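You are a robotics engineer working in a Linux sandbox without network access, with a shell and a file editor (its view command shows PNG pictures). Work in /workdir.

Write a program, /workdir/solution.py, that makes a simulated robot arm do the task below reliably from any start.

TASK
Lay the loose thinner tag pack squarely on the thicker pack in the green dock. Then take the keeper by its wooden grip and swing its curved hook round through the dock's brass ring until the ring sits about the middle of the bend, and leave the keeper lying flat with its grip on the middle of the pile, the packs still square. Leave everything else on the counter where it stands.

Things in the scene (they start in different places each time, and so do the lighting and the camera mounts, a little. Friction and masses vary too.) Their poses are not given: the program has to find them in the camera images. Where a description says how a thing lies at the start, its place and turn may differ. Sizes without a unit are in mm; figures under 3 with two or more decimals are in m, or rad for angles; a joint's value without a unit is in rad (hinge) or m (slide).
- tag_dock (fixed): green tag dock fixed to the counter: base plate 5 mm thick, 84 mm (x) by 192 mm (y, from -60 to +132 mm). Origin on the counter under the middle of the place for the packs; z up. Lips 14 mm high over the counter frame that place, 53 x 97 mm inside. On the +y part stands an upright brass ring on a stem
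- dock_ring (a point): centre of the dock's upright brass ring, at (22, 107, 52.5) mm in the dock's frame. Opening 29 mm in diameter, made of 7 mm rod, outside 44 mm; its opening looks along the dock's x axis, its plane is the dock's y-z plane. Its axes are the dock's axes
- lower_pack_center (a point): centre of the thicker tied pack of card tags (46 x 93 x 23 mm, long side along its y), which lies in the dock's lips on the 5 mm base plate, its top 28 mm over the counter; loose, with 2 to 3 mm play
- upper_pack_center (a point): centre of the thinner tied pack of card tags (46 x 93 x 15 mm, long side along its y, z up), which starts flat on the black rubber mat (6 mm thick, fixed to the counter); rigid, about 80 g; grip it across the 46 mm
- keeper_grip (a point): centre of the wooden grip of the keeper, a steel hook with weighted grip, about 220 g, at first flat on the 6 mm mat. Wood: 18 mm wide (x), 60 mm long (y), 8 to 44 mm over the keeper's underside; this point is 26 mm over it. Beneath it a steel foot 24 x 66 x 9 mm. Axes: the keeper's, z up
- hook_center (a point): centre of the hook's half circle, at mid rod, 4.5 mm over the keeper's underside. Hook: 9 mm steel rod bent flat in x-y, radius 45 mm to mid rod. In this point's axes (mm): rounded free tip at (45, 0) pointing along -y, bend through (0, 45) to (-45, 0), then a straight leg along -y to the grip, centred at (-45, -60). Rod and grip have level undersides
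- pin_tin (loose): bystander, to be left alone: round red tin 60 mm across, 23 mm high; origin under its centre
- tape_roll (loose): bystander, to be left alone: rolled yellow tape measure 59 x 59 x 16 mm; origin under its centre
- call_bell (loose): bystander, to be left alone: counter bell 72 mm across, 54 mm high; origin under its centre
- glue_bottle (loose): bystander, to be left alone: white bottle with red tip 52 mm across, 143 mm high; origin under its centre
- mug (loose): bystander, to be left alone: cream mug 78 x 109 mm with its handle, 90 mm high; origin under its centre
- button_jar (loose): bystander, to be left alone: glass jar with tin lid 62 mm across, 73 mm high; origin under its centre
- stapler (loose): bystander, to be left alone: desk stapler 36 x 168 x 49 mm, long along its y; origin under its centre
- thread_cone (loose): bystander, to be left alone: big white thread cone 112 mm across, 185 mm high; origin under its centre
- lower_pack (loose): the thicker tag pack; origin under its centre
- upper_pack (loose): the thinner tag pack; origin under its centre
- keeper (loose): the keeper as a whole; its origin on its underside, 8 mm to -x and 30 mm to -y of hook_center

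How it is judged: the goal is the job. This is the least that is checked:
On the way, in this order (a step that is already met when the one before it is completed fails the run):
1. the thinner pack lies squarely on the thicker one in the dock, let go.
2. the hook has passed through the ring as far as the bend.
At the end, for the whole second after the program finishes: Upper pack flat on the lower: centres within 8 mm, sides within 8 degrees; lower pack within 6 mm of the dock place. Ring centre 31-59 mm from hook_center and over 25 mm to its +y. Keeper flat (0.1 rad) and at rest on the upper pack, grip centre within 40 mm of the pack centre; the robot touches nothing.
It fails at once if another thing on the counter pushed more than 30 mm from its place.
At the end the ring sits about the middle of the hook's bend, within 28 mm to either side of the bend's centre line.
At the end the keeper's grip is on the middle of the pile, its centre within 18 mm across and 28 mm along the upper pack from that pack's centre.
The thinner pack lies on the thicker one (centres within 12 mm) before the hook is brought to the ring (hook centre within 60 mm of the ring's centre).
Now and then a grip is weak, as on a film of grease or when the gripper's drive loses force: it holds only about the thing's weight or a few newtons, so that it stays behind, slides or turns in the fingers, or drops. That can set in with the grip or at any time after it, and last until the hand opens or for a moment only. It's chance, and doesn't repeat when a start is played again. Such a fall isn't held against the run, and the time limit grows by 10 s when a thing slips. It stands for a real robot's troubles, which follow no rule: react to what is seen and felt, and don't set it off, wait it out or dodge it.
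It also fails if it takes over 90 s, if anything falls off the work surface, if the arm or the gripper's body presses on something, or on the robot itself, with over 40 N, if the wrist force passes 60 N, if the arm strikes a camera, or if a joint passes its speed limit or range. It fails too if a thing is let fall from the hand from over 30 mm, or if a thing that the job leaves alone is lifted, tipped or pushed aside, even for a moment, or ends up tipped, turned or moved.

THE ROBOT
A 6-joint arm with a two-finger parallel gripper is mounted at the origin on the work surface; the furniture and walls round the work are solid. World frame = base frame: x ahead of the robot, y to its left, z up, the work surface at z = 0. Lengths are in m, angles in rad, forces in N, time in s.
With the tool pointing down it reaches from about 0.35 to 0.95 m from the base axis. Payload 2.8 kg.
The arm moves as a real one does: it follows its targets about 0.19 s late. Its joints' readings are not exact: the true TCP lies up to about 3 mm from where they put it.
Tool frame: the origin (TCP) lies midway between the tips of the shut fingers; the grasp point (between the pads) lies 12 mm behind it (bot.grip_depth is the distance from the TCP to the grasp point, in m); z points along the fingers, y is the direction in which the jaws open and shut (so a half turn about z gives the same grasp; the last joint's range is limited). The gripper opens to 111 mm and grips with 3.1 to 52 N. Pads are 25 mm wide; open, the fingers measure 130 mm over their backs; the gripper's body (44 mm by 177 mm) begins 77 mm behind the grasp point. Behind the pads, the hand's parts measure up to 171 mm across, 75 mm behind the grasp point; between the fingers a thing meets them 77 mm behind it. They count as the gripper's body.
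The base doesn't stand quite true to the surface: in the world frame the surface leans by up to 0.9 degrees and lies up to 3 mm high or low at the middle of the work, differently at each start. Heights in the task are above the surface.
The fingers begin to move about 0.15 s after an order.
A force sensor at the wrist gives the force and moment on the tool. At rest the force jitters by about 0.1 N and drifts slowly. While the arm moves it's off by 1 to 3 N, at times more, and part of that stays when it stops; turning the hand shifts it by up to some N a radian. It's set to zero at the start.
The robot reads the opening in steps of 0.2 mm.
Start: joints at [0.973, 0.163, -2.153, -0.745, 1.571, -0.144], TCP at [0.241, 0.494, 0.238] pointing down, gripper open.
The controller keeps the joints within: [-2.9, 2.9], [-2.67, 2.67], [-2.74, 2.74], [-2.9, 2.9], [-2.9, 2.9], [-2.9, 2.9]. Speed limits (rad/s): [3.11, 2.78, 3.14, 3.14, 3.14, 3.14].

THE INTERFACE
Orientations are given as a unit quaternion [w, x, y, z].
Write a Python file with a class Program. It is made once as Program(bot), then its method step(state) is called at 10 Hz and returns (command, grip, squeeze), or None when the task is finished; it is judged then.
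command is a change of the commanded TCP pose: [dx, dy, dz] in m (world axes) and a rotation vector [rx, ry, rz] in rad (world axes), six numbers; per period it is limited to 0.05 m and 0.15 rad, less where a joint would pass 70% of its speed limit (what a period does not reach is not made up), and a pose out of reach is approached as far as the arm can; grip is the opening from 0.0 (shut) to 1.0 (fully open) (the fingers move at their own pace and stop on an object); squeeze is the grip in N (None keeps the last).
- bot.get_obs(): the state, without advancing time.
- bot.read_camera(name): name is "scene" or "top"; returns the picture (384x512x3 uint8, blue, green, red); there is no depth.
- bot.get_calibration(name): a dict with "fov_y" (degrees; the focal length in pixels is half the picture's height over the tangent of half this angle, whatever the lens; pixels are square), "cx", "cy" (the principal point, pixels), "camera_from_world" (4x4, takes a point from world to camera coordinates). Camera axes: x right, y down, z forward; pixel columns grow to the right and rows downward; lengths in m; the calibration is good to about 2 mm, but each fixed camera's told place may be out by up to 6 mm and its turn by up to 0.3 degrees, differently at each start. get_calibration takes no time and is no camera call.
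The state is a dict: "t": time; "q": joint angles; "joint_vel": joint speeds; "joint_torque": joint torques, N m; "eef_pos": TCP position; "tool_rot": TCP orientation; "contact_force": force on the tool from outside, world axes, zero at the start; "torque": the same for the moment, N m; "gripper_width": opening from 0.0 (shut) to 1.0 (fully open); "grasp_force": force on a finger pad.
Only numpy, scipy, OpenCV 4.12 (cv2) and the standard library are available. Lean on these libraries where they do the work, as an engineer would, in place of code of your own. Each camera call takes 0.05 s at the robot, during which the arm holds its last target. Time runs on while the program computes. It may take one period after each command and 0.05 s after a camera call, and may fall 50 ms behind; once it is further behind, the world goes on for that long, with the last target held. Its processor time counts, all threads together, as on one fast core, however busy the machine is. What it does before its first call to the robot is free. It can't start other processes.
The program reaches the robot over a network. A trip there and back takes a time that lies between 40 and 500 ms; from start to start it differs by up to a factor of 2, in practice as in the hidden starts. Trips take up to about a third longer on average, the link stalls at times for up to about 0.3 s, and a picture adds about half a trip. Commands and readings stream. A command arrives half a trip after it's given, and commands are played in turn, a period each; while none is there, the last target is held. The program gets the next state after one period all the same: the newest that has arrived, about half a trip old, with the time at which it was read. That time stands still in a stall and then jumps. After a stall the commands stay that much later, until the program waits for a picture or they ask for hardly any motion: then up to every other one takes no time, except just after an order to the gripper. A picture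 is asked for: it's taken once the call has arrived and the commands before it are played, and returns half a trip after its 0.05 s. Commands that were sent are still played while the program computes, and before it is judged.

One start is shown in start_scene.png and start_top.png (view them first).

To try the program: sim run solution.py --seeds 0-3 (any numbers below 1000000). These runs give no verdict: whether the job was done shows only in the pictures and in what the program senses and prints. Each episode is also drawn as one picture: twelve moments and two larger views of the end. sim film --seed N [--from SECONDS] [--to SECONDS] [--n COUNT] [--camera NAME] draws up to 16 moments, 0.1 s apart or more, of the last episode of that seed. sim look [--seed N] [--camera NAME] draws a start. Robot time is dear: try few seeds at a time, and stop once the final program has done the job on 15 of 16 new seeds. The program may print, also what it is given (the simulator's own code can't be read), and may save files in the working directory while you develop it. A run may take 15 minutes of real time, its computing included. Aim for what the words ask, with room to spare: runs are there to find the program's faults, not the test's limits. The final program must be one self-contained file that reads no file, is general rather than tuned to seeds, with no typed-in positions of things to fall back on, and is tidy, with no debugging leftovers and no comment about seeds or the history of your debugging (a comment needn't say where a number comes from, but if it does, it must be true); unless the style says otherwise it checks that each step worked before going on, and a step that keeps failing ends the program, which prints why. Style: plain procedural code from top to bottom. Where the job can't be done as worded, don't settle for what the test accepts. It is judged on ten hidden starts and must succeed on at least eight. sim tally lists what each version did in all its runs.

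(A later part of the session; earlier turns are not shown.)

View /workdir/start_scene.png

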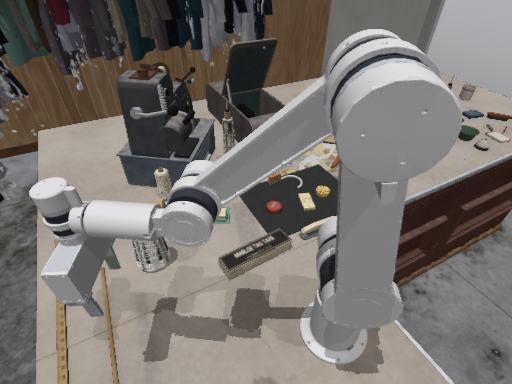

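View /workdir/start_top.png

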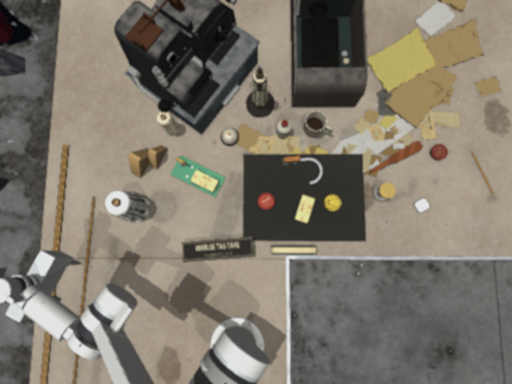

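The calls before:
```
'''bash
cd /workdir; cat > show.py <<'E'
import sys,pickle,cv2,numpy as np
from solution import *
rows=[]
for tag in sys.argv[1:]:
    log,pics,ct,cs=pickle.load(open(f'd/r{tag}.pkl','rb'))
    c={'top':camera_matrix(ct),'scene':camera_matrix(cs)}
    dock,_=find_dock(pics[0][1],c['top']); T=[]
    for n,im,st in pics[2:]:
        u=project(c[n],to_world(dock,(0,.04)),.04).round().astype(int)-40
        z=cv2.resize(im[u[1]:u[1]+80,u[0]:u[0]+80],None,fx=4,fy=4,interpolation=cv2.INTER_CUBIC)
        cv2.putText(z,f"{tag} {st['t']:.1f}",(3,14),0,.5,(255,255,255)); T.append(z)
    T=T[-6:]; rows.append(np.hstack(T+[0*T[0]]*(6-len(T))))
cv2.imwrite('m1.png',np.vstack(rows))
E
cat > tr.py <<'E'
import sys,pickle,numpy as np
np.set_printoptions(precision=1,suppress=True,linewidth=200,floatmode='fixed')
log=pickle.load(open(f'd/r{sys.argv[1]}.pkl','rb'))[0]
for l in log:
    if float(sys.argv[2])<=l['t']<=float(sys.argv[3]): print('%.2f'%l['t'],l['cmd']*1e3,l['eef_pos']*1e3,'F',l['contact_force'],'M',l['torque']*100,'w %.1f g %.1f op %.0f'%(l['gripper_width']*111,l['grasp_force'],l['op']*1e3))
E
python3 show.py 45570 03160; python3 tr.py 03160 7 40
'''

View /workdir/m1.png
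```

```text
7.05 [ 592.8 -161.7    7.9] [ 593.1 -161.4   10.7] F [ 0.2  0.1 -0.1] M [0.7 0.2 2.3] w 66.1 g 0.0 op 66
7.17 [ 592.8 -161.7    7.2] [ 593.0 -161.4    9.8] F [-0.4  0.3 -0.0] M [-0.9 -0.5 -0.7] w 66.1 g 0.0 op 66
7.28 [ 592.8 -161.7    6.5] [ 593.0 -161.4    9.2] F [-0.2 -0.3 -0.1] M [-0.2 -0.4 -0.1] w 66.1 g 0.0 op 66
7.38 [ 592.8 -161.7    6.0] [ 593.0 -161.3    8.8] F [-0.5  0.1  0.2] M [-0.6 -1.2  1.5] w 66.1 g 0.0 op 66
7.47 [ 592.8 -161.7    5.7] [ 593.1 -161.4    8.5] F [-0.4  0.1  0.6] M [-0.6  0.4 -1.4] w 66.1 g 0.0 op 66
7.57 [ 592.8 -161.7    5.1] [ 593.1 -161.4    7.9] F [-0.8 -0.0  0.1] M [0.7 0.6 0.1] w 66.1 g 0.0 op 66
7.67 [ 592.8 -161.7    4.4] [ 593.0 -161.4    7.1] F [-0.1 -0.3  0.1] M [-1.1  0.6  0.5] w 66.1 g 0.0 op 66
7.78 [ 592.8 -161.7    3.8] [ 593.0 -161.3    6.6] F [-0.1  0.0  0.5] M [-0.5 -1.5  0.1] w 66.1 g 0.0 op 66
7.88 [ 592.8 -161.7    3.4] [ 593.0 -161.4    6.2] F [-0.0  0.2  0.2] M [ 0.4  1.0 -1.5] w 66.1 g 0.0 op 66
7.97 [ 592.8 -161.7    3.0] [ 593.1 -161.4    5.8] F [0.1 0.0 0.4] M [ 0.3 -0.8  0.7] w 66.1 g 0.0 op 66
8.07 [ 592.8 -161.7    2.3] [ 593.0 -161.4    5.1] F [-0.4  0.3  0.8] M [-1.5  0.2 -0.6] w 66.1 g 0.2 op 66
8.18 [ 592.8 -161.7    4.8] [ 593.2 -161.4    4.8] F [-8.3  4.2 12.9] M [ 37.6 171.3 -26.8] w 65.9 g 6.1 op 66
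8.28 [ 592.8 -161.7    5.3] [ 593.3 -161.5    4.7] F [-15.0   6.7  19.8] M [ 79.7 304.4 -39.1] w 65.9 g 9.7 op 66
8.37 [ 592.8 -161.7    6.3] [ 593.3 -161.5    4.6] F [-22.8   9.8  29.7] M [136.4 467.2 -44.5] w 65.9 g 14.4 op 66
8.47 [ 592.8 -161.7    7.3] [ 593.3 -161.5    4.7] F [-23.6  10.1  30.4] M [145.2 488.5 -40.3] w 65.9 g 14.9 op 66
8.57 [ 592.8 -161.7    7.8] [ 593.3 -161.5    4.6] F [-23.8  10.0  30.5] M [147.5 488.3 -42.0] w 65.9 g 14.9 op 66
8.68 [ 592.8 -161.7    7.8] [ 593.3 -161.5    4.6] F [-23.7  10.2  30.6] M [145.5 489.6 -42.1] w 65.9 g 14.9 op 66
8.78 [ 592.8 -161.7    7.8] [ 593.4 -161.5    4.7] F [-21.5   9.1  25.3] M [130.9 441.2 -50.3] w 65.9 g 12.4 op 66
8.88 [ 592.8 -161.7    7.8] [ 593.6 -161.6    5.0] F [-1.3  0.4  1.6] M [ 4.6 18.9 -3.3] w 65.9 g 0.6 op 66
8.97 [ 592.8 -161.7    7.8] [ 593.3 -161.5    5.1] F [ 0.1 -0.4  0.7] M [-6.4 -9.0  1.0] w 66.1 g 0.3 op 66
9.07 [ 592.8 -161.7    7.8] [ 593.4 -161.5    6.3] F [-0.4 -0.2 -0.1] M [-2.0 -0.3 -2.7] w 66.1 g 0.0 op 66
9.17 [ 592.8 -161.7    7.8] [ 593.8 -161.7    7.8] F [-0.4 -0.3  0.1] M [-1.0  1.1  0.7] w 66.1 g 0.0 op 0
9.28 [ 592.8 -161.7    7.8] [ 594.1 -161.8    8.7] F [-0.3  0.3  0.1] M [-0.1  0.8  0.8] w 66.1 g 0.0 op 0
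9.38 [ 592.8 -161.7    7.8] [ 594.0 -161.8    8.9] F [-0.4 -0.3  0.1] M [ 0.3 -0.4 -0.2] w 66.1 g 0.0 op 0
9.47 [ 592.8 -161.7    7.8] [ 594.0 -161.8    8.9] F [-0.3  0.1  0.2] M [ 0.2  2.2 -0.5] w 65.2 g 0.0 op 0
9.57 [ 592.8 -161.7    7.8] [ 593.9 -161.7    8.9] F [-0.2  0.2  0.2] M [-1.2 -0.0 -0.3] w 55.5 g 0.0 op 0
9.68 [ 592.8 -161.7    7.8] [ 594.0 -161.7    9.0] F [ 0.1  0.4 -0.4] M [ 0.4 -3.4 -0.5] w 46.0 g 15.0 op 0
9.78 [ 592.8 -161.7   11.8] [ 594.0 -161.7    8.9] F [ 0.1  0.1 -0.5] M [-1.6 -4.2  0.0] w 46.0 g 15.0 op 0
9.88 [ 592.8 -161.7   23.9] [ 593.9 -161.7    8.9] F [-0.1  0.3 -0.3] M [-1.9 -2.1  0.5] w 46.0 g 15.0 op 0
9.97 [ 592.8 -161.7   43.9] [ 593.9 -161.8    9.0] F [-0.3  0.3 -0.9] M [-0.3  1.3  0.7] w 46.0 g 15.0 op 0
10.07 [ 592.8 -161.7   64.0] [ 593.4 -161.6    9.5] F [ 0.4  0.1 -0.9] M [ 0.3 -0.4 -0.0] w 46.0 g 15.0 op 0
10.15 [ 592.8 -161.7   76.0] [ 592.4 -161.1   11.9] F [-0.0 -0.1 -0.4] M [0.5 1.5 0.2] w 46.0 g 15.0 op 0
10.28 [ 592.8 -161.7   80.0] [ 591.9 -160.9   25.3] F [ 0.3 -1.7 -0.6] M [ 0.9  0.5 -0.4] w 46.0 g 15.0 op 0
10.38 [ 592.0 -156.8   80.0] [ 592.8 -161.3   43.9] F [ 0.6 -0.3 -0.7] M [ 0.4 -0.1 -0.7] w 46.0 g 15.0 op 0
10.47 [ 589.5 -142.0   80.0] [ 594.3 -161.9   63.4] F [ 1.0 -0.7 -0.6] M [-0.9  1.9  2.5] w 46.0 g 15.0 op 0
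10.57 [ 585.4 -117.4   80.0] [ 595.1 -162.3   76.1] F [-0.1  0.2 -1.1] M [-0.6  1.0 -1.0] w 46.0 g 15.0 op 0
10.68 [580.5 -87.9  80.0] [ 593.9 -161.7   81.1] F [-0.4 -0.5 -0.2] M [-0.2 -0.7  1.2] w 46.0 g 15.0 op 0
10.78 [575.6 -58.4  80.0] [ 590.2 -157.2   79.3] F [-1.2  0.3 -0.6] M [-9.3 -0.5 -1.2] w 46.0 g 15.0 op 0
10.87 [570.7 -28.9  80.0] [ 585.4 -143.8   76.4] F [-2.8 -0.5 -0.9] M [-6.6  0.9 -0.8] w 46.0 g 15.0 op 0
10.97 [565.8   0.6  80.0] [ 581.3 -119.5   76.1] F [ 0.8 -1.0  0.9] M [-4.7 -2.6 -0.5] w 46.0 g 15.0 op 0
11.07 [560.9  30.1  80.0] [577.5 -92.3  76.6] F [-3.0  0.1  2.2] M [-1.5 -0.4  1.2] w 46.0 g 15.0 op 0
11.18 [556.0  59.6  80.0] [573.2 -63.5  76.9] F [-1.6 -0.5 -0.1] M [-2.2 -1.1 -0.4] w 46.0 g 15.0 op 0
11.28 [551.1  89.1  80.0] [568.6 -34.3  77.0] F [ 0.4  2.0 -0.4] M [-1.0  0.5  0.1] w 46.0 g 15.0 op 0
11.38 [546.2 118.7  80.0] [564.0  -5.0  77.0] F [0.2 0.8 0.5] M [ 0.8 -0.7  0.3] w 46.0 g 15.0 op 0
11.47 [541.3 148.2  80.0] [559.4  24.3  77.1] F [ 0.4 -0.5 -2.9] M [-1.2  0.4  1.2] w 46.0 g 15.0 op 0
11.57 [537.2 172.8  80.0] [554.7  53.7  77.0] F [-1.6  0.0 -0.5] M [-0.6 -0.5 -0.6] w 46.0 g 15.0 op 0
11.68 [534.8 187.5  80.0] [550.1  83.0  77.1] F [-1.7 -1.6 -1.7] M [ 0.5  2.1 -1.0] w 46.0 g 15.0 op 0
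11.78 [533.9 192.4  80.0] [544.9 112.3  77.1] F [-0.1  0.4 -0.6] M [ 1.4 -1.4 -1.2] w 46.0 g 15.0 op 0
11.87 [533.9 192.4  78.8] [539.0 137.7  77.1] F [-2.1  1.1  1.2] M [ 3.8 -2.4 -1.0] w 46.0 g 15.0 op 0
11.97 [533.9 192.4  75.3] [535.1 161.1  78.6] F [ 0.9 -1.2 -0.6] M [ 5.9  2.4 -0.2] w 46.0 g 15.0 op 0
12.07 [533.9 192.4  69.5] [533.2 177.6  80.1] F [ 0.7  1.9 -2.5] M [ 6.2  0.2 -0.6] w 46.0 g 15.0 op 0
12.18 [533.9 192.4  62.6] [532.3 184.6  80.8] F [-1.0  0.9 -0.3] M [ 3.8  0.6 -1.3] w 46.0 g 15.0 op 0
12.27 [533.9 192.4  55.6] [532.5 187.5  79.6] F [-0.2  1.0 -0.7] M [ 1.8 -1.3 -1.0] w 46.0 g 15.0 op 0
12.37 [533.9 192.4  48.6] [532.2 189.3  75.0] F [-0.7 -0.1 -0.9] M [ 0.2  2.3 -0.4] w 46.0 g 15.0 op 0
12.47 [533.9 192.4  42.8] [533.1 190.8  69.0] F [-1.0  0.4 -0.5] M [0.1 0.2 0.4] w 46.0 g 15.0 op 0
12.57 [533.9 192.4  39.3] [533.1 191.6  61.9] F [-0.1  0.7  0.2] M [ 0.8  2.2 -0.2] w 46.0 g 15.0 op 0
12.68 [533.9 192.4  38.1] [533.3 192.1  55.0] F [-0.4  0.8  0.9] M [-1.0  0.0  0.5] w 46.0 g 15.0 op 0
12.77 [533.9 192.4  38.1] [533.5 192.4  49.1] F [-1.3 -0.5  0.2] M [-0.1 -0.1 -0.6] w 46.0 g 15.0 op 0
12.88 [533.9 192.4  38.1] [533.5 192.5  43.3] F [ 0.1  0.4 -1.1] M [-0.5  1.6 -0.4] w 46.0 g 15.0 op 0
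12.95 [533.9 192.4  38.1] [533.5 192.6  40.5] F [-0.1  0.7 -0.0] M [-0.3  0.9 -1.7] w 46.0 g 15.0 op 0
13.06 [533.9 192.4  38.1] [533.7 192.7  39.0] F [-0.6  0.2 -0.6] M [0.2 0.8 1.5] w 46.0 g 15.0 op 0
13.18 [533.9 192.4  37.4] [534.3 192.8  39.2] F [-0.5  0.5 -0.4] M [-1.9  0.6 -0.1] w 46.0 g 15.0 op 0
13.28 [533.9 192.4  36.7] [534.4 192.8  39.3] F [-0.6  0.3 -0.6] M [ 0.3 -0.0  1.1] w 46.0 g 15.0 op 0
13.36 [533.9 192.4  36.6] [534.5 192.8  39.4] F [-0.4  0.3 -0.5] M [-3.3  1.9 -0.8] w 46.0 g 15.0 op 0
13.47 [533.9 192.4  36.4] [534.5 192.8  39.2] F [-0.8  0.2 -0.2] M [-1.3  0.6 -0.6] w 46.0 g 15.0 op 0
13.57 [533.9 192.4  35.7] [534.2 192.8  38.2] F [-0.5  0.2 -0.4] M [ 0.6 -2.5 -0.1] w 46.0 g 15.0 op 0
13.68 [533.9 192.4  35.0] [534.0 192.7  37.3] F [-0.4  0.2 -0.6] M [-1.0 -0.0 -0.0] w 46.0 g 15.0 op 0
13.78 [533.9 192.4  34.3] [533.9 192.7  36.9] F [-0.3  0.6 -0.9] M [-0.5  0.9  1.5] w 46.0 g 15.0 op 0
13.88 [533.9 192.4  34.0] [534.0 192.7  36.8] F [-0.1  0.4 -0.6] M [-0.3 -0.6 -0.3] w 46.0 g 15.0 op 0
13.97 [533.9 192.4  33.5] [534.1 192.8  36.3] F [-0.2  0.5 -0.6] M [ 1.6 -1.3 -0.2] w 46.0 g 15.0 op 0
14.07 [533.9 192.4  33.1] [534.6 192.8  35.9] F [-0.4  0.2 -0.4] M [ 0.5 -1.0 -1.0] w 46.0 g 15.0 op 0
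14.17 [533.9 192.4  32.4] [534.4 192.8  35.1] F [-0.1  0.4 -0.1] M [1.1 1.5 0.2] w 46.0 g 15.0 op 0
14.27 [533.9 192.4  31.8] [534.4 192.8  34.6] F [-0.3  0.4 -0.6] M [-0.8  0.5  0.0] w 46.0 g 15.0 op 0
14.38 [533.9 192.4  31.4] [534.3 192.8  34.2] F [-0.6  0.6 -0.4] M [-1.0  0.8 -0.6] w 46.0 g 15.0 op 0
14.47 [533.9 192.4  31.0] [534.3 192.8  33.8] F [-0.7  0.9 -0.9] M [-0.8  1.2 -1.3] w 46.0 g 15.0 op 0
14.57 [533.9 192.4  30.3] [534.2 192.8  33.1] F [-0.6  0.9 -0.7] M [-2.1 -0.1 -0.3] w 46.0 g 15.0 op 0
14.68 [533.9 192.4  29.6] [534.1 192.8  32.4] F [-0.2  0.6 -0.9] M [ 2.3  2.2 -0.6] w 46.0 g 15.0 op 0
14.78 [533.9 192.4  29.1] [534.0 192.7  31.9] F [-0.1  0.5 -0.9] M [-1.2  1.0 -0.9] w 46.0 g 15.0 op 0
14.88 [533.9 192.4  28.6] [533.9 192.7  31.4] F [-0.2  0.4 -0.5] M [ 0.2  1.0 -1.3] w 46.0 g 15.0 op 0
14.97 [533.9 192.4  28.1] [534.0 192.7  30.9] F [-0.9  0.4  0.8] M [-0.7 11.8  1.3] w 46.0 g 15.0 op 0
15.07 [533.9 192.4  27.8] [534.6 192.9  30.6] F [-0.7  0.4  1.5] M [-2.5 13.7 -0.2] w 46.0 g 15.0 op 0
15.18 [533.9 192.4  27.2] [534.6 192.9  30.0] F [-0.5  0.2  1.6] M [-5.9  4.7 -2.2] w 46.0 g 15.0 op 0
15.27 [533.9 192.4  26.7] [534.5 192.9  29.5] F [-0.2  0.9  1.5] M [ 3.2 -3.2 -1.2] w 46.0 g 15.0 op 0
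15.38 [533.9 192.4  26.1] [534.4 192.8  28.9] F [0.4 0.1 1.3] M [ 2.8 -5.8 -0.3] w 46.0 g 15.0 op 0
15.47 [533.9 192.4  25.7] [534.4 192.8  28.5] F [0.1 0.3 1.6] M [ 3.6 -5.0  0.6] w 46.0 g 15.0 op 0
15.53 [533.9 192.4  25.4] [534.3 192.8  28.2] F [0.0 0.7 1.3] M [ 2.6 -7.7  0.9] w 46.0 g 15.0 op 0
15.68 [533.9 192.4  24.7] [534.1 192.8  27.3] F [-0.2  0.6  1.3] M [ 3.1 -5.4 -0.9] w 46.0 g 15.0 op 0
15.76 [533.9 192.4  24.0] [534.0 192.7  26.8] F [-0.1  0.9  1.0] M [ 2.7 -4.7 -0.6] w 46.0 g 15.0 op 0
15.88 [533.9 192.4  23.3] [533.9 192.7  26.1] F [-0.2  0.5  1.2] M [ 0.8 -5.3 -2.4] w 46.0 g 15.0 op 0
15.97 [533.9 192.4  23.0] [533.9 192.7  25.8] F [-1.5  0.2  1.4] M [-5.8 16.8 -0.9] w 46.0 g 15.0 op 0
16.07 [533.9 192.4  22.5] [534.3 192.8  25.3] F [-1.3 -0.1  1.2] M [-8.4 11.9 -1.4] w 46.0 g 15.0 op 0
16.16 [533.9 192.4  25.0] [534.6 192.9  25.0] F [-1.9  0.2  6.5] M [-15.9  38.5  -0.2] w 46.0 g 17.4 op 0
16.27 [533.9 192.4  25.0] [535.1 193.0  24.9] F [-3.7 -0.5 12.1] M [-35.6  88.5  -1.4] w 46.0 g 20.0 op 66
16.38 [533.9 192.4  25.0] [535.4 193.0  24.9] F [-4.3 -1.0 14.9] M [-43.9 104.8  -1.3] w 46.0 g 21.1 op 66
16.47 [533.9 192.4  25.0] [535.4 193.0  24.8] F [-4.2 -1.1 14.4] M [-44.6 103.7  -1.6] w 46.0 g 19.9 op 66
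16.57 [533.9 192.4  25.0] [535.5 193.1  24.8] F [2.1 1.4 8.4] M [ 11.1 -27.2  -0.2] w 46.9 g 4.2 op 66
16.67 [533.9 192.4  25.0] [535.4 193.0  24.7] F [0.3 0.8 3.2] M [  8.5 -11.4  -3.0] w 55.5 g 1.5 op 66
16.78 [533.9 192.4  28.6] [535.3 193.0  24.7] F [-0.9  0.3  0.0] M [-1.2  0.4 -1.7] w 64.8 g 0.0 op 66
16.88 [533.9 192.4  39.5] [534.9 192.9  24.3] F [-0.7  0.5 -0.1] M [-0.8  0.0 -0.3] w 65.9 g 0.0 op 66
16.98 [533.9 192.4  57.5] [534.4 192.8  23.8] F [-0.7  0.2 -0.1] M [-1.2  1.9 -1.8] w 65.9 g 0.0 op 66
17.07 [533.9 192.4  75.6] [534.4 192.8  25.1] F [-0.6  0.1 -0.8] M [ 0.6 -1.6 -0.8] w 66.1 g 0.0 op 66
17.17 [533.9 192.4  86.4] [534.8 192.9  29.7] F [-0.0  1.1 -0.7] M [-0.8 -0.8 -1.2] w 66.1 g 0.0 op 66
17.27 [533.9 192.4  90.0] [536.2 193.2  42.2] F [-0.4 -0.5 -1.3] M [-1.0 -1.5 -1.4] w 66.1 g 0.0 op 66
17.37 [533.4 187.6  90.0] [536.9 193.3  57.5] F [-0.8 -1.0 -2.1] M [ 0.5  0.7 -0.6] w 66.1 g 0.0 op 82
17.48 [531.8 173.0  90.0] [538.2 193.6  76.5] F [ 0.7 -0.1  0.2] M [0.8 0.3 1.1] w 66.1 g 0.0 op 82
17.52 [529.2 148.7  90.0] [538.5 193.7  82.4] F [0.5 0.9 0.2] M [ 1.1 -1.0 -0.9] w 66.1 g 0.0 op 82
17.68 [526.0 119.6  90.0] [536.9 193.3  92.1] F [-0.6  0.3  0.3] M [1.0 0.7 0.0] w 67.0 g 0.0 op 82
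17.77 [522.8  90.5  90.0] [533.4 191.2  90.4] F [-1.0  1.1  0.2] M [ 6.9 -0.1  0.6] w 76.5 g 0.0 op 82
17.88 [519.6  61.3  90.0] [529.4 179.6  87.2] F [0.9 1.6 0.9] M [7.6 0.0 0.3] w 81.4 g 0.0 op 82
17.98 [516.4  32.2  90.0] [527.2 158.9  86.9] F [-0.3  1.2  0.5] M [4.6 1.1 0.9] w 82.0 g 0.0 op 82
18.07 [513.2   3.1  90.0] [525.1 133.1  87.5] F [1.5 2.8 1.7] M [ 1.9 -0.1 -2.3] w 82.0 g 0.0 op 82
18.18 [510.0 -26.1  90.0] [522.6 105.0  87.8] F [0.1 1.2 1.1] M [-0.2  0.8 -2.3] w 82.0 g 0.0 op 82
18.27 [506.8 -55.2  90.0] [519.6  76.3  87.9] F [1.0 1.8 0.9] M [ 1.4 -0.6 -0.5] w 82.0 g 0.0 op 82
18.38 [503.6 -84.3  90.0] [516.5  47.4  87.9] F [ 0.9 -0.4  0.7] M [-0.0 -0.5  0.5] w 82.0 g 0.0 op 82
18.47 [ 500.4 -113.5   90.0] [513.7  20.9  87.9] F [-0.2  0.8  1.5] M [-2.1  0.4 -0.5] w 82.0 g 0.0 op 82
18.57 [ 497.2 -142.6   90.0] [510.4 -10.5  88.0] F [-2.3  0.1  0.5] M [ 0.9 -1.2 -1.4] w 82.0 g 0.0 op 82
18.68 [ 494.0 -171.7   90.0] [507.3 -39.4  88.0] F [ 0.3 -1.5  0.3] M [-0.1 -0.3 -1.8] w 82.0 g 0.0 op 82
18.77 [ 491.3 -196.0   90.0] [504.0 -68.4  88.0] F [-2.3  2.5  1.6] M [ 0.2 -0.9 -0.7] w 82.0 g 0.0 op 82
18.87 [ 489.7 -210.6   90.0] [499.8 -94.4  88.0] F [-0.5  0.6  2.7] M [ 0.1 -0.6 -1.1] w 82.0 g 0.0 op 82
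18.98 [ 489.2 -215.4   90.0] [ 496.1 -125.6   89.7] F [-0.5  3.1  0.3] M [-1.6 -0.0 -0.4] w 82.0 g 0.0 op 82
19.05 [ 489.2 -215.4   90.0] [ 494.6 -147.4   91.4] F [-1.0  1.1 -0.6] M [-2.0  0.1 -0.5] w 82.0 g 0.0 op 82
19.18 [ 489.2 -215.4   90.0] [ 491.4 -179.6   92.5] F [-2.4 -1.5 -0.2] M [-4.5 -0.1 -2.4] w 82.0 g 0.0 op 82
19.27 [ 489.2 -215.4   90.0] [ 489.1 -197.7   92.2] F [ 1.3 -0.1  0.0] M [-4.0  0.6  0.4] w 82.0 g 0.0 op 82
19.38 [ 489.2 -215.4   90.0] [ 488.6 -208.0   91.8] F [-0.2 -0.6  0.2] M [-3.1  1.5 -0.4] w 82.0 g 0.0 op 82
19.48 [ 489.2 -215.4   88.1] [ 488.7 -212.1   91.1] F [-0.4  0.2 -0.1] M [-2.8  0.1 -2.4] w 82.0 g 0.0 op 82
19.83 [ 489.2 -215.4   82.5] [ 489.4 -214.6   90.7] F [-0.2  0.6 -0.2] M [0.3 0.3 0.6] w 82.0 g 0.0 op 82
19.93 [ 489.2 -215.4   73.1] [ 489.4 -214.8   90.6] F [-0.4  0.5  0.1] M [ 1.0  1.2 -1.2] w 82.0 g 0.0 op 82
20.02 [ 489.2 -215.4   61.8] [ 489.1 -214.7   89.8] F [-0.5  0.8 -0.2] M [1.2 1.0 0.4] w 82.0 g 0.0 op 82
20.14 [ 489.2 -215.4   50.5] [ 488.5 -214.4   85.9] F [-0.6  1.1  0.5] M [ 0.1  1.2 -1.9] w 82.0 g 0.0 op 82
20.24 [ 489.2 -215.4   39.2] [ 489.8 -215.3   80.8] F [-0.1  1.4  0.6] M [ 0.1  0.7 -0.4] w 82.0 g 0.0 op 82
20.34 [ 489.2 -215.4   29.8] [ 490.2 -215.6   71.3] F [0.1 0.5 0.2] M [-0.8  0.8 -1.9] w 82.0 g 0.0 op 82
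20.44 [ 489.2 -215.4   24.2] [ 489.7 -215.3   59.7] F [ 1.1  1.9 -1.3] M [-1.1 -0.3 -1.6] w 82.0 g 0.0 op 82
20.53 [ 489.2 -215.4   22.3] [ 489.0 -214.9   48.9] F [0.3 1.4 1.0] M [-1.0  1.5 -1.1] w 82.0 g 0.0 op 82
20.64 [ 489.2 -215.4   22.3] [ 487.6 -214.0   36.5] F [-1.2  1.0 -0.1] M [ 0.2  1.5 -0.7] w 82.0 g 0.0 op 82
20.73 [ 489.2 -215.4   22.3] [ 487.5 -213.9   28.5] F [-0.1  0.5  0.1] M [-0.2  0.2 -3.1] w 82.0 g 0.0 op 82
20.84 [ 489.2 -215.4   22.3] [ 488.0 -214.2   23.6] F [-0.0  0.4 -0.1] M [ 0.8  0.0 -2.0] w 82.0 g 0.0 op 82
20.94 [ 489.2 -215.4   22.3] [ 488.7 -214.7   22.8] F [-0.3  0.6 -0.5] M [ 0.7 -0.5 -1.8] w 82.0 g 0.0 op 82
21.02 [ 489.2 -215.4   22.3] [ 489.3 -215.1   23.3] F [-0.1  0.6  0.2] M [-0.7 -0.2 -1.9] w 82.0 g 0.0 op 0
21.14 [ 489.2 -215.4   22.3] [ 489.7 -215.3   23.7] F [-0.2  0.5 -0.2] M [-0.9  0.6 -2.3] w 82.0 g 0.0 op 0
21.24 [ 489.2 -215.4   22.3] [ 489.8 -215.3   23.8] F [0.1 0.4 0.0] M [ 0.8 -0.3 -1.9] w 82.0 g 0.0 op 0
21.34 [ 489.2 -215.4   22.3] [ 489.8 -215.4   23.8] F [-0.3  0.7 -0.2] M [ 2.0  0.6 -1.5] w 80.7 g 0.0 op 0
21.44 [ 489.2 -215.4   22.3] [ 489.6 -215.3   23.3] F [-0.2  0.4  0.0] M [ 1.5  0.6 -1.2] w 70.5 g 0.0 op 0
21.54 [ 489.2 -215.4   22.3] [ 489.5 -215.2   22.9] F [-2.1  1.5  4.9] M [24.5 50.9 -0.3] w 59.9 g 35.0 op 0
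< truncated lines 144-157 >
...2] F [ 0.2  0.8 -1.5] M [-2.1  6.8 -2.1] w 59.9 g 35.0 op 0
23.04 [ 500.5 -157.1  100.5] [ 490.4 -208.7  100.2] F [-0.1 -0.1 -3.2] M [-1.3  4.5 -2.7] w 59.9 g 35.0 op 0
23.14 [ 503.0 -144.2  100.5] [ 491.9 -198.3   99.5] F [-0.5  0.0 -3.8] M [-0.0  4.2 -0.6] w 59.9 g 35.0 op 0
23.24 [ 505.5 -131.2  100.5] [ 493.7 -185.8   98.8] F [-0.3  0.1 -1.5] M [ 1.1  1.7 -0.9] w 59.9 g 35.0 op 0
23.34 [ 508.0 -118.2  100.5] [ 495.6 -172.8   98.2] F [-2.6  0.1 -2.5] M [ 4.6  6.9 -1.8] w 59.9 g 35.0 op 0
23.44 [ 510.5 -105.3  100.5] [ 498.3 -160.0   98.3] F [-0.8  0.3 -2.7] M [0.8 4.2 0.7] w 59.9 g 35.0 op 0
23.52 [513.0 -92.3 100.5] [ 500.3 -150.3   98.3] F [ 0.6 -0.1 -3.5] M [4.0 4.5 0.2] w 59.9 g 35.0 op 0
23.63 [515.5 -79.3 100.5] [ 503.3 -135.3   98.3] F [-2.1 -0.5 -3.0] M [2.6 4.2 0.7] w 59.9 g 35.0 op 0
23.73 [518.0 -66.4 100.5] [ 505.9 -122.4   98.3] F [-1.8 -0.2 -3.5] M [ 3.4  4.8 -1.3] w 59.9 g 35.0 op 0
23.84 [520.6 -53.4 100.5] [ 508.7 -109.0   98.3] F [-1.0 -0.4 -2.3] M [-1.7  2.4  0.3] w 59.9 g 35.0 op 0
23.94 [523.1 -40.4 100.5] [511.1 -96.4  98.3] F [ 0.5  0.6 -2.0] M [ 0.3  2.3 -2.7] w 59.9 g 35.0 op 0
24.04 [525.6 -27.5 100.5] [513.4 -83.5  98.3] F [ 0.4  1.7 -2.5] M [-0.3  5.0 -0.7] w 59.9 g 35.0 op 0
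24.13 [528.1 -14.5 100.5] [515.2 -71.6  98.3] F [-2.1  0.9 -0.9] M [-0.9  4.6 -0.3] w 59.9 g 35.0 op 0
24.24 [530.6  -1.6 100.5] [517.0 -57.4  98.3] F [ 0.5 -0.6 -2.0] M [-2.9  2.8  0.1] w 59.9 g 35.0 op 0
24.33 [533.1  11.4 100.5] [518.3 -45.3  98.4] F [ 0.1 -3.1 -2.4] M [-0.5  7.2 -0.4] w 59.9 g 35.0 op 0
24.43 [535.6  24.4 100.5] [521.8 -32.7  99.9] F [-0.2 -1.1 -2.5] M [-1.8  4.9 -1.6] w 59.9 g 35.0 op 0
24.54 [538.1  37.3 100.5] [525.5 -18.9 101.4] F [ 0.6 -0.9 -4.1] M [-3.7  4.4 -0.5] w 59.9 g 35.0 op 0
24.63 [540.6  50.3 100.5] [528.2  -7.2 102.4] F [-1.9  0.4 -4.6] M [-3.3  3.3 -2.1] w 59.9 g 35.0 op 0
24.73 [543.1  63.3 100.5] [531.0   5.7 102.7] F [ 1.6  1.5 -2.7] M [-3.9  2.8 -1.4] w 59.9 g 35.0 op 0
24.83 [545.7  76.2 100.5] [533.5  18.6 102.6] F [-0.2  1.0 -3.4] M [-5.0  4.4 -0.7] w 59.9 g 35.0 op 0
24.94 [548.2  89.2 100.5] [536.3  32.6 102.4] F [ 0.1  0.3 -3.6] M [-4.9  2.9 -0.1] w 59.9 g 35.0 op 0
25.04 [550.7 102.2 100.5] [538.9  45.4 102.5] F [-0.2 -0.0 -2.0] M [-2.8  2.7 -2.0] w 59.9 g 35.0 op 0
25.13 [553.2 115.1 100.5] [541.3  57.2 102.5] F [ 1.9  1.1 -1.9] M [-3.9  2.2  0.7] w 59.9 g 35.0 op 0
25.24 [555.7 128.1 100.5] [544.2  71.2 102.6] F [-0.5 -1.3 -1.2] M [-3.4  1.3  0.4] w 59.9 g 35.0 op 0
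25.34 [558.2 141.0 100.5] [546.8  84.1 102.5] F [-0.5 -0.2 -2.4] M [-3.2  1.2  0.5] w 59.9 g 35.0 op 0
25.44 [560.7 154.0 100.5] [549.4  97.0 102.5] F [-0.8 -1.2 -2.1] M [-4.1  0.7 -0.0] w 59.9 g 35.0 op 0
25.54 [563.2 167.0 100.5] [552.0 109.8 102.6] F [-0.1 -1.0 -4.6] M [-4.0  0.1  0.1] w 59.9 g 35.0 op 0
25.64 [565.7 179.9 100.5] [554.7 122.8 102.6] F [ 0.2 -0.9 -2.1] M [-4.1 -0.2 -0.0] w 59.9 g 35.0 op 0
25.73 [568.2 192.9 100.5] [557.1 134.6 102.6] F [ 0.7 -1.7 -3.3] M [-4.0 -0.1  0.6] w 59.9 g 35.0 op 0
25.84 [570.8 205.9 100.5] [559.9 148.6 102.6] F [ 1.4  0.4 -1.2] M [-1.6 -1.5 -1.1] w 59.9 g 35.0 op 0
25.94 [573.3 218.8 100.5] [562.6 161.4 102.6] F [ 0.4 -0.4 -1.8] M [-3.1 -3.5 -0.6] w 59.9 g 35.0 op 0
26.04 [575.4 229.6 100.5] [565.2 174.3 102.6] F [ 1.0  0.3 -1.7] M [-1.7 -2.2 -0.9] w 59.9 g 35.0 op 0
26.13 [576.6 236.1 100.5] [567.6 186.2 102.6] F [-0.3 -0.8 -3.0] M [-2.8 -1.0  0.2] w 59.9 g 35.0 op 0
26.24 [577.0 238.3 100.5] [570.4 200.1 102.6] F [ 1.9 -0.5 -3.0] M [-0.9 -2.9  0.3] w 59.9 g 35.0 op 0
26.34 [577.0 238.3 100.5] [572.9 212.4 102.6] F [ 0.8  1.0 -3.0] M [-1.2 -2.6 -0.9] w 59.9 g 35.0 op 0
26.44 [577.0 238.3 100.5] [574.7 222.4 102.5] F [ 0.1  1.0 -3.0] M [ 3.5 -4.8  1.8] w 59.9 g 35.0 op 0
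26.52 [577.0 238.3 100.5] [575.7 228.1 102.3] F [-0.2 -0.2 -2.6] M [ 2.9 -4.4  0.4] w 59.9 g 35.0 op 0
26.64 [577.0 238.3 100.5] [576.5 232.3 102.3] F [ 0.4  0.4 -1.8] M [ 0.3 -2.7 -0.3] w 59.9 g 35.0 op 0
26.74 [577.0 238.3  99.2] [577.2 234.7 102.3] F [-0.1 -0.0 -1.9] M [-0.3 -3.3  0.4] w 59.9 g 35.0 op 0
27.08 [577.0 238.3  95.3] [577.1 238.2 101.1] F [ 0.2  0.1 -2.4] M [-0.3 -3.5 -1.0] w 59.9 g 35.0 op 0
27.19 [577.0 238.3  88.8] [577.2 238.4 101.1] F [ 0.3  0.4 -2.2] M [-0.5 -5.0  0.5] w 59.9 g 35.0 op 0
27.29 [577.0 238.3  81.0] [576.9 238.4 100.3] F [ 0.2  0.4 -2.3] M [-0.2 -3.7  0.6] w 59.9 g 35.0 op 0
27.39 [577.0 238.3  73.2] [576.1 238.3  97.7] F [ 0.1  1.1 -1.7] M [-0.7 -3.3  1.2] w 59.9 g 35.0 op 0
27.48 [577.0 238.3  66.7] [576.8 238.5  94.5] F [ 0.0  0.3 -1.9] M [ 0.3 -3.7 -1.0] w 59.9 g 35.0 op 0
27.59 [577.0 238.3  62.8] [577.9 238.8  88.5] F [ 0.7  0.7 -2.0] M [ 0.6 -3.8 -0.2] w 59.9 g 35.0 op 0
27.69 [577.0 238.3  61.5] [578.5 239.0  81.2] F [ 0.5  0.0 -1.8] M [ 1.5 -4.6 -0.8] w 59.9 g 35.0 op 0
27.78 [577.0 238.3  61.5] [578.8 239.1  74.4] F [-0.5  0.4 -2.0] M [-1.3 -3.2  0.3] w 59.9 g 35.0 op 0
27.89 [577.0 238.3  61.5] [578.9 239.1  68.0] F [ 0.2  0.6 -2.8] M [-0.6 -3.6 -1.0] w 59.9 g 35.0 op 0
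27.99 [577.0 238.3  61.5] [578.4 238.9  64.3] F [ 0.4  0.6 -2.5] M [-1.4 -1.4  0.2] w 59.9 g 35.0 op 0
28.09 [577.0 238.3  61.5] [577.8 238.8  62.8] F [ 0.5  0.4 -2.2] M [-0.5 -2.2 -1.6] w 59.9 g 35.0 op 0
28.18 [577.0 238.3  61.5] [577.8 238.8  62.8] F [ 0.5  0.3 -2.1] M [-1.9 -4.8 -1.6] w 59.9 g 35.0 op 0
28.29 [577.0 238.3  61.5] [577.8 238.8  62.9] F [ 0.7  0.0 -2.0] M [ 0.1 -4.0 -0.6] w 59.9 g 35.0 op 0
28.35 [577.0 238.3  61.5] [577.7 238.8  62.7] F [ 0.7  0.3 -2.2] M [ 0.3 -3.6 -1.8] w 59.9 g 35.0 op 0
28.48 [577.0 238.3  61.5] [577.6 238.7  62.7] F [ 0.8  0.2 -2.1] M [ 0.2 -4.6 -0.3] w 59.9 g 35.0 op 0
28.59 [577.4 238.5  61.5] [577.6 238.7  62.7] F [ 0.5  0.2 -2.1] M [ 0.4 -4.9 -0.4] w 59.9 g 35.0 op 0
28.92 [578.6 239.2  61.5] [577.2 238.6  61.7] F [ 0.5  0.3 -2.4] M [-0.1 -1.0 -0.9] w 59.9 g 35.0 op 0
29.02 [580.5 240.3  61.5] [577.2 238.6  61.8] F [ 0.6  0.3 -2.4] M [-0.1 -4.0 -1.7] w 59.9 g 35.0 op 0
29.12 [582.7 241.6  61.5] [577.2 238.6  61.7] F [ 0.5  0.5 -2.3] M [ 0.0 -2.9 -2.1] w 59.9 g 35.0 op 0
29.22 [585.0 242.9  61.5] [577.2 238.6  61.7] F [ 0.3  0.6 -2.1] M [-0.9 -4.0 -1.1] w 59.9 g 35.0 op 0
29.32 [587.3 244.3  61.5] [576.9 239.0  60.8] F [-0.5 -0.2 -2.8] M [-2.3  2.8  0.5] w 59.9 g 35.0 op 0
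29.42 [589.6 245.6  61.5] [579.7 240.7  61.4] F [ 0.4  1.0 -2.2] M [-0.2 -4.1 -1.0] w 59.9 g 35.0 op 0
29.52 [591.9 246.9  61.5] [582.6 242.2  61.7] F [ 0.3  0.7 -2.8] M [ 1.2 -5.0  1.2] w 59.9 g 35.0 op 0
29.62 [594.2 248.3  61.5] [585.2 243.5  61.9] F [ 0.6  0.3 -2.4] M [-0.6 -3.6 -1.1] w 59.9 g 35.0 op 0
29.71 [596.0 248.6  61.5] [587.2 244.6  62.0] F [ 0.8  0.4 -2.1] M [-0.7 -4.2 -0.6] w 59.9 g 35.0 op 0
29.82 [595.7 245.0  61.5] [589.8 246.0  62.1] F [-0.1  0.3 -2.8] M [-0.3 -5.0  0.2] w 59.9 g 35.0 op 0
29.92 [595.2 241.4  61.5] [592.1 247.3  62.1] F [ 0.1 -0.4 -2.2] M [-0.3 -4.6 -0.6] w 59.9 g 35.0 op 0
30.02 [594.5 237.9  61.5] [594.2 248.3  62.0] F [ 0.6  0.7 -2.4] M [ 1.4 -4.2 -0.8] w 59.9 g 35.0 op 0
30.12 [593.7 234.4  61.5] [595.0 248.5  61.9] F [-0.3  0.5 -2.2] M [-0.3 -2.4  1.7] w 59.9 g 35.0 op 0
30.22 [592.6 230.9  61.5] [595.0 248.5  61.9] F [ 0.3  0.8 -2.5] M [-0.3 -3.2 -2.1] w 59.9 g 35.0 op 0
30.32 [591.4 227.6  61.5] [595.3 247.7  61.8] F [ 0.6  0.9 -2.4] M [-0.1 -1.6  1.3] w 59.9 g 35.0 op 0
30.42 [589.9 224.3  61.5] [594.6 244.5  60.6] F [ 1.3  0.8 -3.1] M [ 0.5 -4.3 -1.0] w 59.9 g 35.0 op 0
30.52 [588.3 221.1  61.5] [592.5 240.6  58.4] F [-0.1 -0.7 -2.5] M [-4.2 -3.7  0.8] w 59.9 g 35.0 op 0
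30.62 [586.6 218.1  61.5] [591.3 236.6  57.3] F [ 1.8 -3.4  0.3] M [-58.3  -8.0  25.1] w 59.9 g 35.0 op 0
30.72 [584.6 215.1  61.5] [590.2 233.3  57.1] F [ 0.6 -2.8 -0.1] M [-69.4  -8.1  29.9] w 59.9 g 35.0 op 0
30.82 [582.5 212.3  61.5] [588.9 230.2  57.3] F [ 0.4 -2.1 -1.2] M [-21.9 -10.9   5.5] w 59.9 g 35.0 op 0
30.91 [580.3 209.6  61.5] [587.4 227.3  57.3] F [ 1.3 -1.2 -1.5] M [-27.0  -8.3  10.3] w 59.9 g 35.0 op 0
31.02 [577.9 207.0  61.5] [585.5 224.0  57.3] F [ 0.9 -3.1 -2.1] M [-44.8  -8.6  17.6] w 59.9 g 35.0 op 0
31.12 [575.3 204.6  61.5] [583.7 221.0  57.3] F [ 1.3 -0.1 -2.7] M [-14.0 -10.3   2.4] w 59.9 g 35.0 op 0
31.21 [572.7 202.3  61.5] [581.7 218.5  57.3] F [ 0.5  0.4 -2.2] M [-15.2  -5.3   4.0] w 59.9 g 35.0 op 0
31.32 [569.9 200.2  61.5] [579.3 215.5  57.3] F [ 0.4 -0.2 -1.6] M [-18.8  -5.4   5.1] w 59.9 g 35.0 op 0
31.42 [566.9 198.2  61.5] [577.0 212.9  57.3] F [ 0.5 -0.7 -0.6] M [-11.2 -10.4   3.4] w 59.9 g 35.0 op 0
31.51 [563.9 196.4  61.5] [574.6 210.7  57.2] F [-0.2  0.5 -1.9] M [-7.4 -4.2  0.8] w 59.9 g 35.0 op 0
31.60 [560.8 194.8  61.5] [572.1 208.6  57.2] F [ 0.3  0.3 -3.2] M [-3.0 -3.3  0.9] w 59.9 g 35.0 op 0
31.70 [557.6 193.3  61.5] [569.4 206.4  57.2] F [-0.7 -1.0 -1.8] M [-9.7 -5.1 -0.1] w 59.9 g 35.0 op 0
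31.82 [554.3 192.1  61.5] [566.0 204.0  57.2] F [-0.6  0.2 -1.6] M [-4.0 -5.1  0.4] w 59.9 g 35.0 op 0
31.92 [550.9 191.0  61.5] [563.1 202.2  57.3] F [ 0.7  0.2 -2.5] M [-4.6 -2.5 -0.3] w 59.9 g 35.0 op 0
32.02 [547.5 190.1  61.5] [559.9 200.5  57.3] F [-0.4 -0.1 -2.7] M [-3.2 -3.1  0.0] w 59.9 g 35.0 op 0
32.11 [544.0 189.4  61.5] [557.0 199.2  57.3] F [ 0.1  0.3 -3.0] M [-3.8 -2.1  0.7] w 59.9 g 35.0 op 0
32.22 [540.5 188.9  61.5] [553.5 197.8  57.3] F [-0.9 -0.4 -2.6] M [-4.1 -2.6 -0.8] w 59.9 g 35.0 op 0
32.32 [537.5 188.7  61.5] [550.2 196.7  57.3] F [-0.3  0.1 -2.8] M [-4.0 -2.6 -0.6] w 59.9 g 35.0 op 0
32.42 [535.7 188.6  61.5] [546.8 195.8  57.3] F [-0.2  1.1 -2.9] M [-2.4 -1.5 -0.7] w 59.9 g 35.0 op 0
32.52 [535.1 188.6  61.5] [543.3 195.0  57.4] F [ 0.7 -0.1 -2.6] M [-5.1 -2.7 -0.8] w 59.9 g 35.0 op 0
32.62 [535.1 188.6  61.5] [540.1 194.3  57.4] F [-0.2  0.0 -2.8] M [-4.0 -1.7  0.3] w 59.9 g 35.0 op 0
32.71 [535.1 188.6  61.5] [537.6 193.8  57.4] F [-0.6 -0.3 -2.2] M [-4.0 -1.1 -0.4] w 59.9 g 35.0 op 0
32.82 [535.1 188.6  61.5] [535.7 193.4  57.9] F [ 0.4  0.7 -2.7] M [-4.5 -0.2  0.9] w 59.9 g 35.0 op 0
32.92 [535.1 188.6  61.5] [534.9 192.2  59.2] F [ 0.3  0.2 -1.5] M [-5.1  0.8 -0.0] w 59.9 g 35.0 op 0
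33.01 [535.1 188.6  60.8] [535.2 190.9  60.6] F [-1.0  0.7 -1.5] M [-4.6 -0.8  0.8] w 59.9 g 35.0 op 0
33.12 [535.1 188.6  60.1] [535.4 189.8  61.5] F [-0.7  0.1 -2.4] M [-4.6  1.1 -1.8] w 59.9 g 35.0 op 0
33.21 [535.1 188.6  59.4] [535.4 189.3  61.8] F [-0.2  0.1 -2.2] M [-4.5  1.6  0.8] w 59.9 g 35.0 op 0
33.30 [535.1 188.6  59.0] [535.5 189.1  61.8] F [ 0.1  0.2 -2.0] M [-4.8 -1.0 -0.7] w 59.9 g 35.0 op 0
33.39 [535.1 188.6  59.0] [535.7 189.1  62.1] F [-0.1  0.0 -2.7] M [-5.0  0.5  0.1] w 59.9 g 35.0 op 0
33.51 [535.1 188.6  59.0] [536.2 189.1  62.6] F [-0.4  0.0 -2.2] M [-5.3  2.6  0.9] w 59.9 g 35.0 op 0
33.62 [535.1 188.6  59.0] [536.5 189.1  62.9] F [-0.3  0.2 -2.3] M [-6.1  1.0  0.6] w 59.9 g 35.0 op 0
33.72 [535.1 188.6  59.0] [536.6 189.2  62.9] F [-0.0  0.2 -2.1] M [-5.5 -1.1 -0.5] w 59.9 g 35.0 op 0
33.82 [535.1 188.6  59.0] [536.2 189.1  61.8] F [ 0.3  0.3 -2.4] M [-3.3  1.3  1.1] w 59.9 g 35.0 op 0
33.92 [535.1 188.6  58.3] [535.8 189.0  60.6] F [-0.5 -0.1 -2.1] M [-5.8  1.9  0.4] w 59.9 g 35.0 op 0
34.02 [535.1 188.6  57.6] [535.5 188.9  60.0] F [-0.1 -0.1 -2.5] M [-3.4  0.7 -1.1] w 59.9 g 35.0 op 0
34.12 [535.1 188.6  57.1] [535.5 188.9  59.9] F [-0.2  0.2 -2.3] M [-5.9 -1.2  0.5] w 59.9 g 35.0 op 0
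34.21 [535.1 188.6  56.9] [535.5 189.0  59.7] F [-0.1 -0.2 -2.2] M [-4.0 -0.5  0.8] w 59.9 g 35.0 op 0
34.32 [535.1 188.6  56.3] [535.5 188.9  59.1] F [-0.0 -0.4 -2.1] M [-6.2 -0.8  0.1] w 59.9 g 35.0 op 0
34.42 [535.1 188.6  55.6] [535.3 188.9  58.2] F [-0.3  0.0 -2.6] M [-3.3 -1.3 -1.5] w 59.9 g 35.0 op 0
34.51 [535.1 188.6  54.9] [535.3 188.9  57.7] F [ 0.1  0.1 -2.1] M [-4.1 -1.3  2.0] w 59.9 g 35.0 op 0
34.62 [535.1 188.6  54.6] [535.3 188.9  57.4] F [-0.2  0.2 -1.6] M [-4.5 -0.8  0.7] w 59.9 g 35.0 op 0
34.70 [535.1 188.6  57.2] [535.5 189.0  57.2] F [-1.2 -0.3  3.1] M [ 1.4 35.6  3.4] w 59.9 g 35.0 op 0
34.82 [535.1 188.6  57.2] [536.0 189.1  57.2] F [-2.9 -0.6 11.4] M [14.8 96.8  6.0] w 59.9 g 34.9 op 80
34.91 [535.1 188.6  57.2] [536.4 189.2  57.2] F [-3.6 -0.6 16.0] M [ 20.4 123.9   8.7] w 59.9 g 34.9 op 80
35.02 [535.1 188.6  57.2] [536.4 189.2  57.1] F [-3.5 -0.5 16.2] M [ 21.9 126.5   8.2] w 59.9 g 34.9 op 80
35.10 [535.1 188.6  57.2] [536.4 189.2  57.1] F [-0.2  1.2  9.3] M [41.1 31.3 -2.2] w 59.9 g 9.7 op 80
35.22 [535.1 188.6  57.2] [536.2 189.1  56.9] F [-0.5 -0.0 -0.3] M [0.3 3.1 2.3] w 70.3 g 0.0 op 80
35.32 [535.1 188.6  61.3] [535.6 189.0  56.3] F [ 0.6 -0.2 -0.3] M [ 0.2 -0.4  0.8] w 78.5 g 0.0 op 80
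35.42 [535.1 188.6  73.4] [535.0 188.8  55.7] F [0.0 0.5 0.2] M [ 1.2 -0.8 -0.7] w 79.8 g 0.0 op 80
35.51 [535.1 188.6  93.6] [534.9 188.8  56.0] F [ 0.1 -0.4  0.3] M [-1.4 -1.8 -1.1] w 80.0 g 0.0 op 80
35.62 [535.1 188.6 113.8] [534.8 188.8  57.7] F [ 0.0 -0.3 -0.1] M [ 1.0 -0.5 -0.0] w 80.0 g 0.0 op 80
35.72 [535.1 188.6 126.0] [534.3 188.7  62.7] F [ 0.0 -0.2  0.3] M [1.0 0.0 0.5] w 80.0 g 0.0 op 80
35.81 [535.1 188.6 130.0] [533.7 188.6  73.0] F [ 0.9  0.4 -0.1] M [-0.1 -0.6  0.7] w 80.0 g 0.0 op 80
35.92 [534.3 183.9 130.0] [532.5 188.4  91.5] F [-1.0  0.6  1.6] M [ 0.7 -0.7 -0.6] w 80.0 g 0.0 op 80
36.02 [531.8 170.0 130.0] [531.4 188.2 109.3] F [-1.1 -0.9 -0.9] M [-2.2  0.8  0.1] w 80.0 g 0.0 op 80
36.12 [527.7 146.7 130.0] [532.3 188.3 122.8] F [-1.4 -0.7  0.1] M [-0.3  1.1  0.2] w 80.0 g 0.0 op 80
36.22 [522.8 118.8 130.0] [532.9 187.1 128.5] F [-0.3  0.8 -0.2] M [ 4.5 -1.3  0.2] w 80.0 g 0.0 op 80
36.31 [517.8  90.9 130.0] [534.7 181.9 130.2] F [ 1.3  0.7 -0.4] M [ 6.9 -4.9 -0.2] w 80.0 g 0.0 op 80
36.42 [512.9  63.0 130.0] [531.5 166.5 128.3] F [ 1.5 -1.7 -1.1] M [ 4.3 -0.4 -0.4] w 80.0 g 0.0 op 80
36.52 [508.0  35.1 130.0] [526.9 144.5 127.8] F [ 0.3 -0.1 -0.5] M [ 1.8 -1.3 -1.4] w 80.0 g 0.0 op 80
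36.62 [503.1   7.1 130.0] [522.9 118.7 128.5] F [-1.2  0.3 -0.3] M [1.5 0.3 1.2] w 80.0 g 0.0 op 80
36.71 [498.9 -16.1 130.0] [518.8  93.7 128.8] F [ 0.9 -0.4  0.9] M [ 1.6 -1.9  0.5] w 80.0 g 0.0 op 80
36.81 [496.5 -30.1 130.0] [514.0  66.0 128.9] F [-2.1 -0.4 -2.4] M [-0.5 -0.7 -2.0] w 80.0 g 0.0 op 80
36.90 [495.7 -34.7 130.0] [509.4  40.5 128.9] F [-1.0 -0.6 -0.5] M [ 0.3 -1.7 -0.9] w 80.0 g 0.0 op 80
37.02 [495.7 -34.7 130.0] [503.9   9.6 129.0] F [-0.6 -0.8  1.8] M [-3.3  0.2  0.2] w 80.0 g 0.0 op 80
37.12 [495.7 -34.7 130.0] [500.0 -12.0 129.1] F [-0.4 -0.8 -1.6] M [-5.7  0.6 -0.3] w 80.0 g 0.0 op 80
37.21 [495.7 -34.7 130.0] [497.5 -25.0 129.2] F [ 0.4 -0.7 -0.1] M [-7.6 -0.7 -1.8] w 80.0 g 0.0 op 80
37.31 [495.7 -34.7 130.0] [496.3 -31.6 129.6] F [ 0.2  0.4 -0.4] M [-3.5 -0.1  0.1] w 80.0 g 0.0 op 80
37.41 [495.7 -34.7 130.0] [496.0 -33.3 129.9] F [0.2 0.7 0.4] M [-0.8  1.3  0.4] w 80.0 g 0.0 op 80
37.74 [495.7 -34.7 130.0] [495.9 -34.0 130.5] F [ 0.1  0.2 -0.3] M [1.1 1.1 1.3] w 80.0 g 0.0 op 80
37.81 [495.7 -34.7 130.0] [495.9 -34.1 130.5] F [0.2 0.4 0.1] M [-0.1  0.6  0.4] w 80.0 g 0.0 op 80
37.94 [495.7 -34.7 130.0] [495.9 -34.2 130.5] F [-0.1  0.4  0.1] M [-1.5  1.0 -0.6] w 80.0 g 0.0 op 80
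38.04 [495.7 -34.7 130.0] [495.9 -34.3 130.6] F [-0.2  0.3 -0.1] M [-0.7 -1.2  0.3] w 80.0 g 0.0 op 80
```

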